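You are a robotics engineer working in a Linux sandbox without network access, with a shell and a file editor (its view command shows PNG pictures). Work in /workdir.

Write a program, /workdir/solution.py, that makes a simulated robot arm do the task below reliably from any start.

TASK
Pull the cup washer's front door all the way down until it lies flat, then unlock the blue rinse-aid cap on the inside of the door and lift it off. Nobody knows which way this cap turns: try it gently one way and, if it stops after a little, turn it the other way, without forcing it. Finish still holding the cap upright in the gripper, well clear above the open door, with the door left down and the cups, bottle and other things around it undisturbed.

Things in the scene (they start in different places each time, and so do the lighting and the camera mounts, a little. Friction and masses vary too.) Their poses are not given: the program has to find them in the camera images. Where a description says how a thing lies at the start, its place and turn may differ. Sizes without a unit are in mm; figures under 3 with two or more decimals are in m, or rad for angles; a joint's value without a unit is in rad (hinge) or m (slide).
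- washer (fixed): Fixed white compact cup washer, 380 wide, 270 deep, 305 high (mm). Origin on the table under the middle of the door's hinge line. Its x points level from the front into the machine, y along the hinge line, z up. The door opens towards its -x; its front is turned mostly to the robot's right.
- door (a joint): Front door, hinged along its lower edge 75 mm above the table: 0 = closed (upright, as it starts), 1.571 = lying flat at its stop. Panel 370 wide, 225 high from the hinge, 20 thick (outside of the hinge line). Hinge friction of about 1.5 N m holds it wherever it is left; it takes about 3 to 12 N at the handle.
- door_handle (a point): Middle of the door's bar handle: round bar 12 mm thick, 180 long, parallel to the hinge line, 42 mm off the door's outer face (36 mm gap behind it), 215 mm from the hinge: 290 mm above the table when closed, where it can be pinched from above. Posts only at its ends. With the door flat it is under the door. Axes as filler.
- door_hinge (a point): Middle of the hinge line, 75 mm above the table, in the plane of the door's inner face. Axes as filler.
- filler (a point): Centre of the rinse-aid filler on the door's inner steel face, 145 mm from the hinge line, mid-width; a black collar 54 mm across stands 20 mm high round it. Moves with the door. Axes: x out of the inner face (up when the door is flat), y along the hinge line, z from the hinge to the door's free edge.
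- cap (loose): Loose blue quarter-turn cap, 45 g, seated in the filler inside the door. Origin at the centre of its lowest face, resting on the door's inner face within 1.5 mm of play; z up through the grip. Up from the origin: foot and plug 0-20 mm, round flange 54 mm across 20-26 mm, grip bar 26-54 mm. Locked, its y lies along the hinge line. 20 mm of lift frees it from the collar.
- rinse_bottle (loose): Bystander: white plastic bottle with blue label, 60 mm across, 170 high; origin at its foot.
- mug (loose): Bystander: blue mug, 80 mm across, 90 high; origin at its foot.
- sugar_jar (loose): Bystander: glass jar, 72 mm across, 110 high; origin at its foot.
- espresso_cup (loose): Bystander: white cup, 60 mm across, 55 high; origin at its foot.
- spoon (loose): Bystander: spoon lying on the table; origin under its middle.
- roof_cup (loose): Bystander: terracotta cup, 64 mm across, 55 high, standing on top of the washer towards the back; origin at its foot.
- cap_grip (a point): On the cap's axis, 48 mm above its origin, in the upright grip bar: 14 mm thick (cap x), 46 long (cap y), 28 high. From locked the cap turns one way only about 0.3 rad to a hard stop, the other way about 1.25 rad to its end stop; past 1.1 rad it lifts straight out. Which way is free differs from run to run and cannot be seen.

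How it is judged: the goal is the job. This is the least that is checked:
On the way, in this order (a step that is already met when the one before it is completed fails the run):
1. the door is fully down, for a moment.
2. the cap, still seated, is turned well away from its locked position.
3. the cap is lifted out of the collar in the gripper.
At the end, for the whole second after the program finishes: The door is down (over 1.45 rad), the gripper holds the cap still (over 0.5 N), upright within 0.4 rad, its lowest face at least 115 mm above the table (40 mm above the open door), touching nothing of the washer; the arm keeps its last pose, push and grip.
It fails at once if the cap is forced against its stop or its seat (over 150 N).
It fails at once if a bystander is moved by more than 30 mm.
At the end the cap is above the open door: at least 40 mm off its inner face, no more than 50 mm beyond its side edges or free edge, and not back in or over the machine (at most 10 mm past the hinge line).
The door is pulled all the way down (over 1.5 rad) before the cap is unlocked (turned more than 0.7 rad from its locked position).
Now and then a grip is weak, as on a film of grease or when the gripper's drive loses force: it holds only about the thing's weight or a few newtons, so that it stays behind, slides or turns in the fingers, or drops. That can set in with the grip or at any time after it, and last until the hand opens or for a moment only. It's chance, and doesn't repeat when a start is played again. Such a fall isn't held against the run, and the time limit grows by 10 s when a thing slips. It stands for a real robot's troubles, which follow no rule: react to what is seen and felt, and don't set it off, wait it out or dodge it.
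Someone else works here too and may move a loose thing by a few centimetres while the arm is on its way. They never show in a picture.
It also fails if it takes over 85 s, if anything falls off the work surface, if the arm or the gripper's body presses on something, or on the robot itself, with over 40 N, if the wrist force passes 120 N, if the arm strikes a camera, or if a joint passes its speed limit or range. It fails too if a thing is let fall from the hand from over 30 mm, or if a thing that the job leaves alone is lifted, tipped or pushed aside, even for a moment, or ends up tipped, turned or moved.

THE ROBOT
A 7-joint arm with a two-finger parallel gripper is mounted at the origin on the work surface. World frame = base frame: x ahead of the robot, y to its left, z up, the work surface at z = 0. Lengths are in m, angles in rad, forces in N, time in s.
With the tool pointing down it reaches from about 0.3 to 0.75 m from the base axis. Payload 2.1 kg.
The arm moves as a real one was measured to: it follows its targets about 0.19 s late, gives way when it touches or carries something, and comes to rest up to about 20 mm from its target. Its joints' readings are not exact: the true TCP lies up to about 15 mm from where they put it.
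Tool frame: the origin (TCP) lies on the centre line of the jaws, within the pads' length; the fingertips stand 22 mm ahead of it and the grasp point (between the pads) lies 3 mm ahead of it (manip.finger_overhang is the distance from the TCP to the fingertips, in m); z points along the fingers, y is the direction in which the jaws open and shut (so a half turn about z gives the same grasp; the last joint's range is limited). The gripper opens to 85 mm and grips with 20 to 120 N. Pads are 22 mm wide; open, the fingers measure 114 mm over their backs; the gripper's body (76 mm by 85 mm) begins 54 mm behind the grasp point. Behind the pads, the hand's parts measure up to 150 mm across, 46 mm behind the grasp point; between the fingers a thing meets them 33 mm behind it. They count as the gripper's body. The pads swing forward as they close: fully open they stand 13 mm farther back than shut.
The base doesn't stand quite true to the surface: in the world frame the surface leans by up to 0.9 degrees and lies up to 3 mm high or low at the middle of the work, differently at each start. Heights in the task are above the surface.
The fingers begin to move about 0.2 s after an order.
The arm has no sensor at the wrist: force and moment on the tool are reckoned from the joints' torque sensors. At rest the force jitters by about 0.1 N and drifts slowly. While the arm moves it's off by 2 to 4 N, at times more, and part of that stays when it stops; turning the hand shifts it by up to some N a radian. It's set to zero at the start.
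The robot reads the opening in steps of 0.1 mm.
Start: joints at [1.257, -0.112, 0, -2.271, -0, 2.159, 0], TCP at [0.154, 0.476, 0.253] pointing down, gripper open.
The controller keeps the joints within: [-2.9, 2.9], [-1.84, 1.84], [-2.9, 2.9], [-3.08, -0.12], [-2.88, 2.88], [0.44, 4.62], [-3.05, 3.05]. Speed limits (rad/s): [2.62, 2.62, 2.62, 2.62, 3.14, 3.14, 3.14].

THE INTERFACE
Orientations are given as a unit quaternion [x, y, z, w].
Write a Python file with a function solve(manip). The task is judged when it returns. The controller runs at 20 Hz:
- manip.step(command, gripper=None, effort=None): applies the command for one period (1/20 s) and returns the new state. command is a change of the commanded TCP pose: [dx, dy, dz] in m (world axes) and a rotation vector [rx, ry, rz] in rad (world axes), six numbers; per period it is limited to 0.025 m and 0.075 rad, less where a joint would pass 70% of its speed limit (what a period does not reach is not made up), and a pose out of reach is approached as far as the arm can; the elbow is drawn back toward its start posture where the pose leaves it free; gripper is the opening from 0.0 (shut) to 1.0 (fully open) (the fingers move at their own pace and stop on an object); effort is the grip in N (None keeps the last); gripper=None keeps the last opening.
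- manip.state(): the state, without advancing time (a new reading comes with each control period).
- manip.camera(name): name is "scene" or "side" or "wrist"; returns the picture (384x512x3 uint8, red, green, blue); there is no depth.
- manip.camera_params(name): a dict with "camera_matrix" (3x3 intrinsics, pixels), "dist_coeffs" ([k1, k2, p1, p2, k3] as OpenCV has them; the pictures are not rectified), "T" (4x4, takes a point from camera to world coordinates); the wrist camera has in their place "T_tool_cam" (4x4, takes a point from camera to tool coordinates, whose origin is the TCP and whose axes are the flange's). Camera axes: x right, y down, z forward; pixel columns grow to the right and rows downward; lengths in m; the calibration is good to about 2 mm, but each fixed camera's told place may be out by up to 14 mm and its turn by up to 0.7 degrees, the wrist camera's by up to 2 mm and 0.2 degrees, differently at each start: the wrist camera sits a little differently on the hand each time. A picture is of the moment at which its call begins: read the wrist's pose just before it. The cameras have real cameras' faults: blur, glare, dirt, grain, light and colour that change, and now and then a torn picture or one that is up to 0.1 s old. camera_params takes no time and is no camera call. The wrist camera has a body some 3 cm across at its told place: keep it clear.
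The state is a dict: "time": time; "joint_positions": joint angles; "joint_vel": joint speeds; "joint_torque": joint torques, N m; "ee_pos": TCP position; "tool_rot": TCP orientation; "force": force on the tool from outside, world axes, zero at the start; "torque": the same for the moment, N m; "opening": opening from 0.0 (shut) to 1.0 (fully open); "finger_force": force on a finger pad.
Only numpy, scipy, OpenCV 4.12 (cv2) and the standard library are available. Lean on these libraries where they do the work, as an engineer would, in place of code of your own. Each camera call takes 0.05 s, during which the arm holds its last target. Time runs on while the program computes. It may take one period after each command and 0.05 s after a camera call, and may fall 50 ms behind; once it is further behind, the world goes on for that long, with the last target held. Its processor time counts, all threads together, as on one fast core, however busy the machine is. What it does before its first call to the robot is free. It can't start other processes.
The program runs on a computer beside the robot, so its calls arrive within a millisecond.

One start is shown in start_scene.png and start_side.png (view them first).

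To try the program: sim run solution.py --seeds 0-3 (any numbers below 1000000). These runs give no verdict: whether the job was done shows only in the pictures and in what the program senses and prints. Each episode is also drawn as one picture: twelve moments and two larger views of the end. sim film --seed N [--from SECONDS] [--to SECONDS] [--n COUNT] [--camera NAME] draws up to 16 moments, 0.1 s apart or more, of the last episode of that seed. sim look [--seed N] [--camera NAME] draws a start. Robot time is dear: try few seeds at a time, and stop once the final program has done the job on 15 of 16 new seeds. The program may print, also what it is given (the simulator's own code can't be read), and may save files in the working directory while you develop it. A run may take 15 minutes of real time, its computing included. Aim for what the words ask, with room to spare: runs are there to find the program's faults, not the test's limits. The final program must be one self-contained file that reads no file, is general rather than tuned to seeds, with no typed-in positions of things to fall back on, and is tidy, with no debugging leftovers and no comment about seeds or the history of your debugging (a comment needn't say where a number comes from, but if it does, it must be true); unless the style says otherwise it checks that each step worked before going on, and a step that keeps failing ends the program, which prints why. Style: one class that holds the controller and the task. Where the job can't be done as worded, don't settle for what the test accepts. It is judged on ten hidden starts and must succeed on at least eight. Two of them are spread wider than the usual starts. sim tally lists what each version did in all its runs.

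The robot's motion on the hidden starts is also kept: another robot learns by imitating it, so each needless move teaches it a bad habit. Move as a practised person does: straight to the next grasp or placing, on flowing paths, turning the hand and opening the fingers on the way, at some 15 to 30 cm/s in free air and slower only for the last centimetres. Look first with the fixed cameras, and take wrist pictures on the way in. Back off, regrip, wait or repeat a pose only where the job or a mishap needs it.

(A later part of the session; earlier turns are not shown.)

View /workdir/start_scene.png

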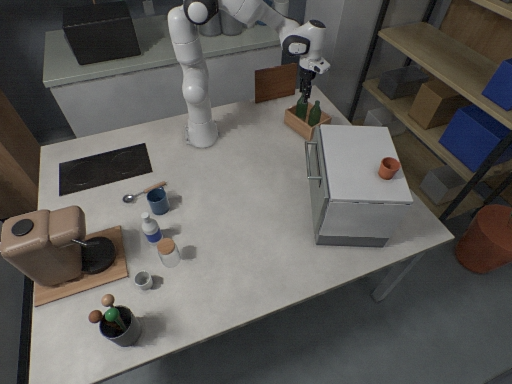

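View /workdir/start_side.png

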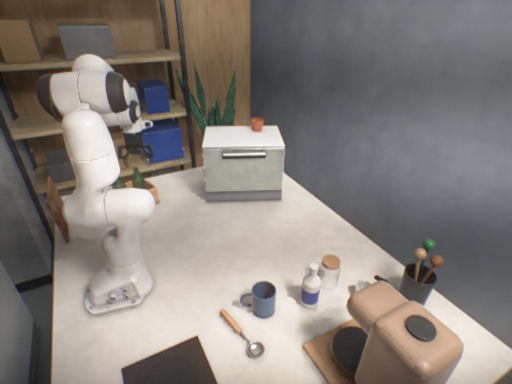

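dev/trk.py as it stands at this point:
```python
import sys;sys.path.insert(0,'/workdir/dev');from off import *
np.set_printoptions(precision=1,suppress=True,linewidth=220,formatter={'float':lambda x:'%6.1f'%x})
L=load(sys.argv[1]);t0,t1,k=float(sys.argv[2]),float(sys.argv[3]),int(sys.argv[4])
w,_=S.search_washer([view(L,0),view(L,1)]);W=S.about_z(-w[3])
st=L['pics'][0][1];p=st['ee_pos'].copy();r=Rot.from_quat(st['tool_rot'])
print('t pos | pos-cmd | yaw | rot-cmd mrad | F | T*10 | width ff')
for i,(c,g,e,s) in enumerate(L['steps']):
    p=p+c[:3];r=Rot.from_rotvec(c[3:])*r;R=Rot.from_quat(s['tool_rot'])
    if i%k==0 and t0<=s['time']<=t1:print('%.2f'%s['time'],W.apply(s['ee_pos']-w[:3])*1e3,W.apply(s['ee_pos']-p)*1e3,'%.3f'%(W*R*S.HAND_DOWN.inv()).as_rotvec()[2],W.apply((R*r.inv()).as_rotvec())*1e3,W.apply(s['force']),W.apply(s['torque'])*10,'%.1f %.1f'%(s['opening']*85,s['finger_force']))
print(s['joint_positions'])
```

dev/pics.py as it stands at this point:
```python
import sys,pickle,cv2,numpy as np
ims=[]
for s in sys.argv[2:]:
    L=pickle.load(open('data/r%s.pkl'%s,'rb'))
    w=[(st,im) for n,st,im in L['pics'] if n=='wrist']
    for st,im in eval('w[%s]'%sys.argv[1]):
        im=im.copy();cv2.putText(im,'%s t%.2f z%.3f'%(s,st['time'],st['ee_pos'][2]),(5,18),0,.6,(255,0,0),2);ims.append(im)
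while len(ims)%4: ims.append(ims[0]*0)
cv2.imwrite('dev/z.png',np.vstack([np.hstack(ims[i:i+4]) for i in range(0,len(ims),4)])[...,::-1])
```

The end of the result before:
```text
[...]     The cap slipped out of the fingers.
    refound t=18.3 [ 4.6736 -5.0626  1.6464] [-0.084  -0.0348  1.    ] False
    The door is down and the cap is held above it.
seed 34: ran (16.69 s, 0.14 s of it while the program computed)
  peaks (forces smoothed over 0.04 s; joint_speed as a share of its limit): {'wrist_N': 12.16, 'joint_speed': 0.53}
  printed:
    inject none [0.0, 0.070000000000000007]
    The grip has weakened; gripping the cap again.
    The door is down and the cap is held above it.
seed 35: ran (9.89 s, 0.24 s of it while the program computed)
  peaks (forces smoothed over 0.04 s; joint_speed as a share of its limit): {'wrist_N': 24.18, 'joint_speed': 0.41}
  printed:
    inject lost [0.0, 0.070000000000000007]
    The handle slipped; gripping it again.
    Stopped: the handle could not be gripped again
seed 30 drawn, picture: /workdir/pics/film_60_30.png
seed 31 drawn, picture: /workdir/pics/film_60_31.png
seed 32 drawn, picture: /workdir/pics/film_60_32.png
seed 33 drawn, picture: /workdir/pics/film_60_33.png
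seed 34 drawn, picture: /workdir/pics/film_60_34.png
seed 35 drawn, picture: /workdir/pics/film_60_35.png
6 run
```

```bash
cd /workdir; python3 dev/trk.py 35 5 9 2; python3 dev/trk.py 32 5 8 2; python3 dev/trk.py 34 11.5 16 2;python3 dev/pics.py " -4:" 31 33 34
```

View /workdir/dev/z.png

View /workdir/pics/film_60_31.png

```text
t pos | pos-cmd | yaw | rot-cmd mrad | F | T*10 | width ff
5.09 [ -49.2  -17.6  285.0] [  31.3    4.3    7.9] 0.019 [  11.5   72.7   -8.0] [   6.3   -0.9    2.3] [  -2.1   -9.9   -1.3] 11.0 43.9
5.19 [ -56.1  -17.4  282.6] [  35.4    4.6   10.8] 0.019 [   7.2   82.7   -8.4] [   7.4   -1.4    0.9] [  -2.8  -12.8   -0.6] 11.0 43.9
5.29 [ -66.0  -17.4  278.6] [  37.3    4.8   13.4] 0.018 [   3.3   90.5  -10.0] [   7.0    0.6    3.1] [   2.4  -11.5    0.1] 11.0 43.9
5.39 [ -78.1  -17.3  273.0] [  37.3    5.1   15.7] 0.017 [  -2.3   97.8  -12.7] [   5.6    1.2    2.0] [   4.9   -9.7   -0.0] 11.0 43.9
5.49 [ -90.4  -17.1  266.4] [  37.1    5.5   18.0] 0.015 [  -7.2  102.6  -15.7] [   5.1    0.2    2.7] [   2.3   -9.3   -0.3] 11.0 43.8
5.59 [-102.2  -16.9  259.0] [  37.0    5.9   20.6] 0.015 [  -8.7  105.4  -17.6] [   5.0    0.1    3.3] [   2.3   -8.5   -0.2] 11.0 43.8
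5.69 [-113.5  -16.6  250.8] [  36.8    6.4   23.3] 0.014 [  -8.2  106.7  -18.7] [   5.4   -0.7    2.2] [   1.2   -9.3    0.3] 11.0 43.8
5.79 [-124.5  -16.3  242.1] [  56.8    7.2  -21.5] 0.014 [  -6.3  106.4  -19.4] [   8.5   -4.2   -4.4] [  -6.8   -9.6   -4.0] 11.0 43.1
5.89 [-130.3  -15.8  237.4] [  69.7    8.0  -18.7] 0.016 [  10.4   91.6  -12.6] [  20.6   -4.8  -19.2] [  -9.8  -12.6   -6.9] 11.0 41.4
5.99 [-143.8  -16.1  239.4] [  66.9    7.8   -3.4] 0.023 [  25.1   85.1   -0.6] [   8.9    0.4   -4.4] [   3.8   -6.8    0.2] 11.9 3.0
6.09 [-167.6  -16.7  244.4] [  52.1    7.4   14.4] 0.019 [  16.7   83.1   -7.3] [   7.2    0.4   -1.2] [   2.7   -7.2    0.6] 11.9 2.6
6.19 [-195.2  -15.6  242.0] [  31.9    8.6   23.8] 0.011 [   4.0   95.3  -20.7] [  -2.7    1.9   -0.5] [   4.8   12.5    0.4] 11.9 0.0
6.29 [-216.0  -13.1  232.8] [ -14.5   10.7   55.1] 0.003 [  -1.1   96.7  -30.6] [  -3.0    1.2    1.8] [   1.6    9.7    0.5] 11.9 0.0
6.39 [-219.4  -13.3  212.4] [ -23.2   10.4   56.4] 0.002 [  -3.6   85.9  -33.7] [  -3.8    2.1    0.6] [   3.3   13.2    0.1] 6.0 0.0
6.49 [-207.2  -15.1  183.0] [   7.0    2.9  -17.1] 0.010 [  28.7  -26.0    2.9] [   0.7    0.6   -1.5] [   0.8    8.3    0.5] 0.0 0.0
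6.59 [-202.3  -17.0  165.1] [  17.5   -0.8  -48.5] 0.012 [  41.2  -24.4   10.2] [   0.4   -0.2   -5.0] [   0.9   13.2   -0.1] 0.0 0.0
6.69 [-206.7  -20.6  174.2] [  13.0   -4.4  -39.4] 0.019 [  24.4  -14.1   10.9] [  -0.8    0.9   -2.0] [   3.4   12.2    0.6] 13.2 0.0
6.79 [-215.1  -22.5  191.6] [   4.7   -6.3  -22.0] 0.020 [   1.4   -1.3    2.4] [  -0.3    2.9   -0.6] [   6.5    9.8    3.0] 28.2 0.0
6.89 [-220.4  -21.5  205.1] [  -1.0   -5.5  -12.1] 0.018 [ -23.0    2.0   -6.7] [  -0.6    1.5   -0.4] [   4.1   10.3    1.1] 34.9 0.0
6.99 [-222.3  -20.1  211.9] [  -3.6   -3.0  -15.2] 0.016 [ -42.5   -5.0  -13.0] [   0.2    2.4   -0.9] [   5.6    8.6    2.8] 34.9 0.0
7.09 [-220.8  -18.7  215.1] [  -7.3    2.4  -23.0] 0.014 [ -37.0  -18.0  -13.7] [  -0.7    2.3   -1.0] [   4.1   10.0    1.6] 34.9 0.0
7.19 [-217.5  -20.5  220.3] [ -12.7    1.9  -15.2] 0.014 [ -26.2  -31.6  -10.4] [  -1.3    0.6   -1.5] [   2.7   11.8    0.2] 34.9 0.0
7.29 [-210.8  -24.1  226.3] [ -13.2   -3.0   -2.1] 0.017 [ -20.0  -42.4   -4.3] [  -2.1    0.1   -1.3] [   1.5   13.5   -1.4] 34.9 0.0
7.39 [-203.3  -27.1  229.1] [ -10.4   -8.2   10.4] 0.023 [ -13.6  -49.6    6.0] [  -1.9   -0.8   -0.1] [  -0.1   12.3   -1.9] 34.9 0.0
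7.49 [-197.3  -28.3  225.1] [  -8.4  -12.0   14.7] 0.024 [ -11.7  -46.0   10.2] [  -1.3   -0.2   -0.5] [   1.3   11.7   -1.0] 34.9 0.0
7.59 [-192.3  -26.8  216.3] [  -7.0  -12.3   10.6] 0.023 [  -9.9  -41.2   10.3] [  -8.7   -0.2    4.6] [   2.0   14.2   -1.0] 34.9 5.6
7.69 [-189.9  -24.3  208.3] [  -8.9  -10.6    4.6] 0.020 [  -9.2  -33.7    6.9] [  -1.0    1.9   -1.3] [   4.3   10.6    1.0] 34.9 0.0
7.79 [-185.0  -21.3  201.7] [  -7.0   -6.9   -1.1] 0.019 [  -2.9  -32.5    8.0] [   0.1    0.6   -0.7] [   1.1    8.1    0.6] 34.9 0.0
7.89 [-182.1  -20.6  198.0] [  -5.9   -5.4   -4.0] 0.018 [  -0.3  -23.5    9.0] [  -3.5    0.4   -1.0] [   1.3   15.0   -0.2] 34.9 1.2
7.99 [-181.6  -20.7  197.5] [  -8.5   -5.6   -2.7] 0.017 [  -4.0  -10.8    6.7] [  -4.2    1.5   -2.1] [   4.1   16.8    1.0] 34.9 1.6
8.09 [-181.6  -20.7  197.5] [ -11.5   -5.7   -0.6] 0.014 [ -10.4   -2.2    1.4] [  -4.9    0.9   -1.9] [   3.3   17.7    0.1] 34.9 1.8
8.19 [-181.4  -20.6  197.3] [ -13.6   -5.7    0.4] 0.013 [ -16.0    3.1   -4.1] [  -6.0    1.4   -1.8] [   4.5   19.1    0.4] 34.9 2.1
8.29 [-179.6  -20.2  196.3] [ -13.8   -5.2    0.3] 0.013 [ -17.9    3.7   -5.7] [  -0.4    2.5   -2.5] [   6.8    9.7    2.0] 29.1 0.0
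8.39 [-172.3  -19.2  193.7] [  -6.5   -4.1   -2.3] 0.018 [ -10.8   -3.3    2.0] [  -6.1    2.8   10.3] [   5.7   -1.6    2.3] 14.3 6.7
8.49 [-170.2  -19.6  194.8] [  -4.4   -4.4   -1.3] 0.020 [ -10.6   -3.3    4.1] [  -1.2    2.1    0.1] [   4.4   10.1    1.2] 0.5 0.0
8.59 [-168.5  -19.5  194.6] [  -2.7   -4.4   -1.5] 0.021 [  -9.4   -4.3    5.6] [  -1.0    1.2   -0.3] [   2.3    9.4    0.3] -0.0 0.0
[  -0.4    0.2   -0.1   -2.1    0.5    1.8   -0.9]
t pos | pos-cmd | yaw | rot-cmd mrad | F | T*10 | width ff
5.09 [-109.7    1.7  276.3] [  34.1   -2.9   15.7] -0.048 [  24.8  117.6   -3.2] [   4.7    3.3    3.4] [   3.1   -7.3    0.3] 11.0 43.7
5.19 [-122.5    2.5  269.6] [  33.5   -2.8   17.9] -0.047 [  27.0  120.2   -1.9] [   3.5    2.4    2.1] [   3.0   -8.4   -0.4] 11.0 43.8
5.29 [-135.3    3.3  261.7] [  32.4   -2.6   20.1] -0.046 [  27.7  120.4   -0.6] [   4.8    1.9    1.6] [   1.3   -8.0    0.8] 11.0 43.8
5.39 [-147.3    4.1  253.1] [  38.4   -2.8   -3.7] -0.046 [  24.4  117.4   -0.5] [   6.2    0.1   -0.7] [  -7.4   -8.4   -3.2] 11.0 43.5
5.49 [-158.1    4.5  245.2] [  58.4   -4.0  -27.5] -0.047 [  21.4  118.8   -2.2] [  20.3   -7.6  -19.4] [ -25.5  -21.5  -11.7] 11.0 41.5
5.59 [-166.4    5.6  240.2] [  62.1   -3.6  -19.1] -0.043 [  29.5  133.0    3.9] [  11.8    0.2   -5.2] [  -4.6  -12.8   -4.7] 11.9 4.0
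5.69 [-186.3    8.3  243.7] [  52.7   -1.5   -2.3] -0.044 [  36.2  131.4    5.7] [  10.2    0.5   -2.7] [  -0.8  -12.6   -1.1] 11.9 3.6
5.79 [-210.0   10.7  246.0] [  38.0    0.4   12.7] -0.049 [  28.1  113.5   -1.8] [  -0.5    1.4    0.5] [   0.5    6.4   -2.1] 11.9 0.0
5.89 [-236.0   13.0  243.1] [   2.8    3.2   35.8] -0.058 [  14.5  102.8  -15.9] [  -2.4    2.4    0.1] [   1.7    8.1   -2.3] 11.9 0.0
5.99 [-249.3   14.4  234.3] [ -27.8    5.6   68.0] -0.065 [   1.4   83.2  -28.5] [  -3.1    1.9    0.3] [   2.8    8.6    0.0] 11.9 0.0
6.09 [-240.7   14.0  213.8] [  -9.6    4.2   28.7] -0.064 [   4.3   -0.6   -9.6] [  -2.3    1.9    1.1] [   0.5    8.9   -2.4] 0.4 0.0
6.19 [-230.7   17.2  185.7] [  15.0    5.8  -41.5] -0.058 [  21.9   -8.3    4.0] [   0.9    1.6   -5.1] [   2.0   10.9    0.0] 0.0 0.0
6.29 [-230.1   17.6  179.8] [  15.7    6.2  -47.4] -0.051 [  35.0   10.7   16.6] [   2.3    2.2   -3.0] [   1.3    9.7    0.7] 6.0 0.0
6.39 [-236.2   10.9  194.5] [   9.5   -0.4  -32.8] -0.050 [  19.4   19.3   10.9] [   0.5    1.0   -2.1] [   2.8    7.3   -0.8] 20.7 0.0
6.49 [-242.2    7.0  210.9] [   3.8   -4.3  -18.2] -0.053 [  -0.6   13.9   -0.4] [  -0.6    2.3    1.3] [   0.9    8.3   -2.2] 34.4 0.0
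6.59 [-245.9    6.7  220.9] [   0.0   -7.4  -15.0] -0.056 [ -25.4   -6.7  -10.2] [  -0.8    2.8   -0.5] [   2.8    7.8   -1.9] 34.9 0.0
6.69 [-247.4    8.6  225.5] [  -6.3   -5.5  -21.9] -0.056 [ -30.2  -22.6  -12.5] [  -1.3    1.6   -0.9] [   2.1    8.9   -1.8] 34.9 0.0
6.79 [-245.8   11.1  229.7] [ -15.0   -1.5  -14.4] -0.056 [ -19.1  -30.2   -9.0] [  -1.6    1.7   -0.8] [   1.8    9.4   -1.5] 34.9 0.0
6.89 [-237.8   12.0  235.4] [ -14.5    0.6   -1.3] -0.053 [  -9.7  -44.1   -2.7] [  -0.5    1.7   -0.4] [   1.9    7.9   -0.8] 34.9 0.0
6.99 [-227.6   10.8  238.1] [  -7.6   -0.1   11.4] -0.048 [  -6.5  -58.4    6.3] [   0.3    3.8    0.1] [   2.0    7.1   -2.3] 34.9 0.0
7.09 [-219.5    8.9  234.5] [  -1.4   -3.0   16.6] -0.045 [  -9.7  -57.8    9.8] [   0.7    1.2   -0.3] [   1.1    7.0   -1.1] 34.9 0.0
7.19 [-221.2    8.8  232.7] [  -7.1   -3.8   22.3] -0.046 [ -17.6  -51.5    9.0] [  -9.2    6.8   10.8] [   9.8    1.6    4.0] 34.9 9.1
7.29 [-223.4    9.0  230.2] [ -16.6   -3.7   27.5] -0.051 [ -25.4  -52.3   -1.0] [ -12.0    8.2   13.0] [  12.6    5.2    6.6] 34.9 8.9
[  -0.0   -0.1   -0.4   -2.4    0.7    2.1   -0.5]
t pos | pos-cmd | yaw | rot-cmd mrad | F | T*10 | width ff
11.54 [-135.7   -6.0  128.5] [   0.1    4.3   -0.4] -0.009 [  14.0   -4.6  -44.5] [   0.8    0.3   -0.4] [  -0.1   -0.7    0.6] 13.2 39.9
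11.64 [-135.9   -6.1  128.5] [  -0.2    4.2   -0.4] -0.001 [  12.9   -3.9 -136.3] [   0.5    0.4    0.1] [   1.2   -1.3    0.1] 13.2 39.9
11.74 [-135.7   -6.1  128.5] [   0.0    4.3   -0.4] 0.052 [  11.9   -2.5 -158.7] [   1.5   -0.5   -0.3] [  -0.1   -0.6    0.0] 13.2 40.0
11.84 [-135.4   -5.9  128.5] [   0.3    4.4   -0.4] 0.122 [  11.8   -1.9 -140.5] [   0.7   -0.5    0.1] [  -0.3   -0.5   -0.6] 13.2 40.0
11.94 [-134.9   -5.7  128.5] [   0.8    4.6   -0.4] 0.184 [  11.9   -1.8 -113.1] [   1.2   -1.1   -0.1] [  -0.4   -0.3   -0.9] 13.2 40.0
12.04 [-134.5   -5.5  128.5] [   1.2    4.8   -0.4] 0.233 [  12.0   -1.6  -94.3] [   1.7   -1.0    0.1] [  -0.3   -0.8   -0.7] 13.2 40.0
12.14 [-134.3   -5.4  128.5] [   1.4    4.9   -0.4] 0.271 [  12.0   -1.6  -85.8] [   1.6   -0.4   -0.4] [  -0.0   -0.1   -0.4] 13.2 39.9
12.24 [-134.1   -5.3  128.5] [   1.7    5.0   -0.4] 0.305 [  12.1   -1.6  -82.0] [   0.7   -0.4   -1.0] [   0.1    1.2   -0.5] 13.2 39.9
12.34 [-133.9   -5.2  128.5] [   1.8    5.1   -0.4] 0.336 [  12.2   -1.7  -80.4] [   0.7   -0.4   -1.4] [   0.1    1.4   -0.6] 13.2 39.9
12.44 [-134.0   -5.3  128.5] [   1.7    5.1   -0.4] 0.367 [  12.1   -1.7  -79.7] [   0.1   -0.7   -1.1] [  -0.1    1.1   -0.9] 13.2 39.9
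12.54 [-134.0   -5.3  128.5] [   1.7    5.0   -0.4] 0.398 [  12.2   -2.0  -90.3] [   0.1   -0.6   -0.6] [  -0.0    1.0   -0.7] 13.2 39.9
12.64 [-134.1   -5.3  128.5] [   1.6    5.0   -0.4] 0.432 [  12.2   -2.4 -121.5] [  -0.5   -0.2   -0.9] [   0.0    1.2   -0.2] 13.2 39.9
12.74 [-134.2   -5.4  128.5] [   1.5    4.9   -0.4] 0.482 [  11.9   -3.0 -168.7] [   0.4    0.8   -1.2] [   0.2    1.6    0.8] 13.2 39.9
12.84 [-134.4   -5.5  128.5] [   1.3    4.9   -0.4] 0.555 [  12.0   -3.4 -196.1] [   0.5   -0.4   -2.0] [  -0.7    2.2   -0.4] 13.2 39.9
12.94 [-134.6   -5.6  128.6] [   1.1    4.7   -0.3] 0.643 [  12.3   -4.3 -208.0] [  -1.0   -1.2   -2.0] [  -0.8    2.5   -1.1] 13.2 39.9
13.04 [-134.9   -5.7  128.6] [   0.8    4.6   -0.3] 0.738 [  12.7   -5.0 -213.2] [   0.0   -0.9   -2.1] [  -0.4    2.9   -1.3] 13.2 39.9
13.14 [-135.0   -5.8  128.6] [   0.7    4.5   -0.3] 0.835 [  13.1   -6.0 -215.5] [   0.7   -0.0   -1.9] [  -0.5    1.5   -0.5] 13.2 39.9
13.24 [-135.2   -5.9  128.7] [   0.6    4.4   -0.2] 0.934 [  13.4   -6.6 -212.9] [   1.5    0.3   -1.8] [  -1.1    1.9   -0.8] 13.2 39.7
13.34 [-135.1   -5.9  128.7] [   0.6    4.4   -0.2] 1.032 [  13.9   -7.3 -178.4] [   0.5   -0.3   -0.2] [  -0.3    0.2   -0.5] 13.9 5.7
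13.44 [-135.2   -6.0  128.8] [   0.5    4.3   -0.1] 1.114 [  14.1   -7.2 -101.4] [   0.8   -1.3   -1.3] [  -1.5    1.0   -1.5] 13.9 5.4
13.54 [-135.3   -6.0  128.8] [   0.4    4.3   -0.1] 1.160 [  14.3   -7.1  -55.2] [   0.6   -1.9   -1.2] [  -1.5    1.0   -2.1] 13.9 5.4
13.64 [-135.3   -6.0  128.8] [   0.4    4.3   -0.1] 1.180 [  14.2   -6.9  -35.1] [   0.2   -1.8   -0.8] [  -1.6    1.2   -1.5] 13.9 5.4
13.74 [-135.3   -6.0  128.8] [   0.4    4.3   -0.1] 1.189 [  14.3   -6.8  -26.3] [  -0.1   -1.8   -0.9] [  -1.8    1.4   -1.2] 13.9 5.4
13.84 [-135.3   -6.0  128.8] [   0.4    4.3   -0.1] 1.193 [  14.3   -6.7  -22.2] [   0.6   -1.6   -1.0] [  -1.2    1.1   -1.5] 21.2 0.0
13.94 [-135.3   -6.0  128.8] [   0.9    4.5   -0.4] 1.195 [  13.6   -7.9  -28.1] [   0.7   -1.4   -0.9] [  -1.1    0.7   -1.5] 21.3 0.0
14.04 [-135.3   -6.0  128.8] [   1.4    4.7   -0.6] 1.200 [  12.8   -9.0  -30.6] [   0.5   -1.2   -1.4] [  -1.5    1.1   -1.1] 21.3 0.0
14.14 [-135.3   -6.0  128.8] [   1.6    4.8   -0.7] 1.206 [  12.4   -9.6  -26.7] [   0.3   -1.2   -1.3] [  -1.5    1.2   -0.9] 15.4 0.0
14.24 [-135.3   -6.2  128.9] [   1.6    4.6   -0.6] 1.210 [  12.1   -9.7  -22.0] [  -0.5   -1.7   -1.5] [  -2.3    1.3   -0.6] 13.2 40.3
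14.39 [-135.3   -6.2  128.9] [   1.6    4.6   -5.8] 1.213 [  12.1   -9.6  -19.2] [  -0.4   -1.6   -1.4] [  -1.9    1.2   -0.6] 13.2 40.3
14.49 [-135.4   -6.3  129.0] [   1.5    4.5  -17.3] 1.214 [  11.9   -9.7  -18.3] [  -0.4   -1.2   -1.7] [  -1.0    1.1   -0.8] 13.2 40.3
14.59 [-135.2   -7.4  130.6] [   1.7    3.4  -30.2] 1.215 [  10.1  -10.2  -17.2] [  -0.9   -0.5   -2.2] [   1.1    3.7   -0.4] 13.2 40.3
14.69 [-135.8   -8.4  136.5] [   1.1    2.4  -38.7] 1.216 [  11.2   -8.2  -16.5] [  -1.4    0.5   -2.7] [   1.2    4.0    0.5] 13.2 40.3
14.79 [-136.7   -9.6  147.9] [   0.2    1.3  -40.2] 1.216 [  11.7   -5.3  -16.0] [  -0.4    0.3   -1.8] [   1.3    3.2   -0.6] 13.2 40.3
14.89 [-136.3  -11.8  163.6] [   0.6   -2.0  -35.5] 1.217 [   3.8   -4.7  -15.4] [  -0.2   -0.8   -0.7] [  -0.9    0.9   -0.2] 13.2 40.3
14.99 [-135.7  -12.9  179.4] [   1.7   -5.4  -26.5] 1.218 [  -7.3   -3.7  -14.4] [   0.8   -2.1   -1.6] [  -2.1    1.1   -1.8] 13.2 40.3
15.14 [-136.3  -10.9  196.6] [   1.5   -5.2  -10.8] 1.220 [ -13.8    1.5  -12.2] [   0.8   -1.1    0.2] [  -0.2    0.1   -1.5] 13.2 40.3
15.24 [-137.0   -9.2  201.8] [   0.4   -3.5   -2.9] 1.221 [ -16.9    6.9  -10.3] [   0.4   -1.4   -0.0] [  -0.6    0.5   -1.4] 13.2 40.3
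15.34 [-137.2   -8.3  202.4] [  -0.1   -2.8   -2.1] 1.221 [ -16.5    8.0  -10.0] [   0.6   -1.4   -1.2] [  -0.4    0.2   -1.3] 13.2 40.3
[   0.3    0.1    0.1   -2.2   -0.0    2.3   -0.8]
```

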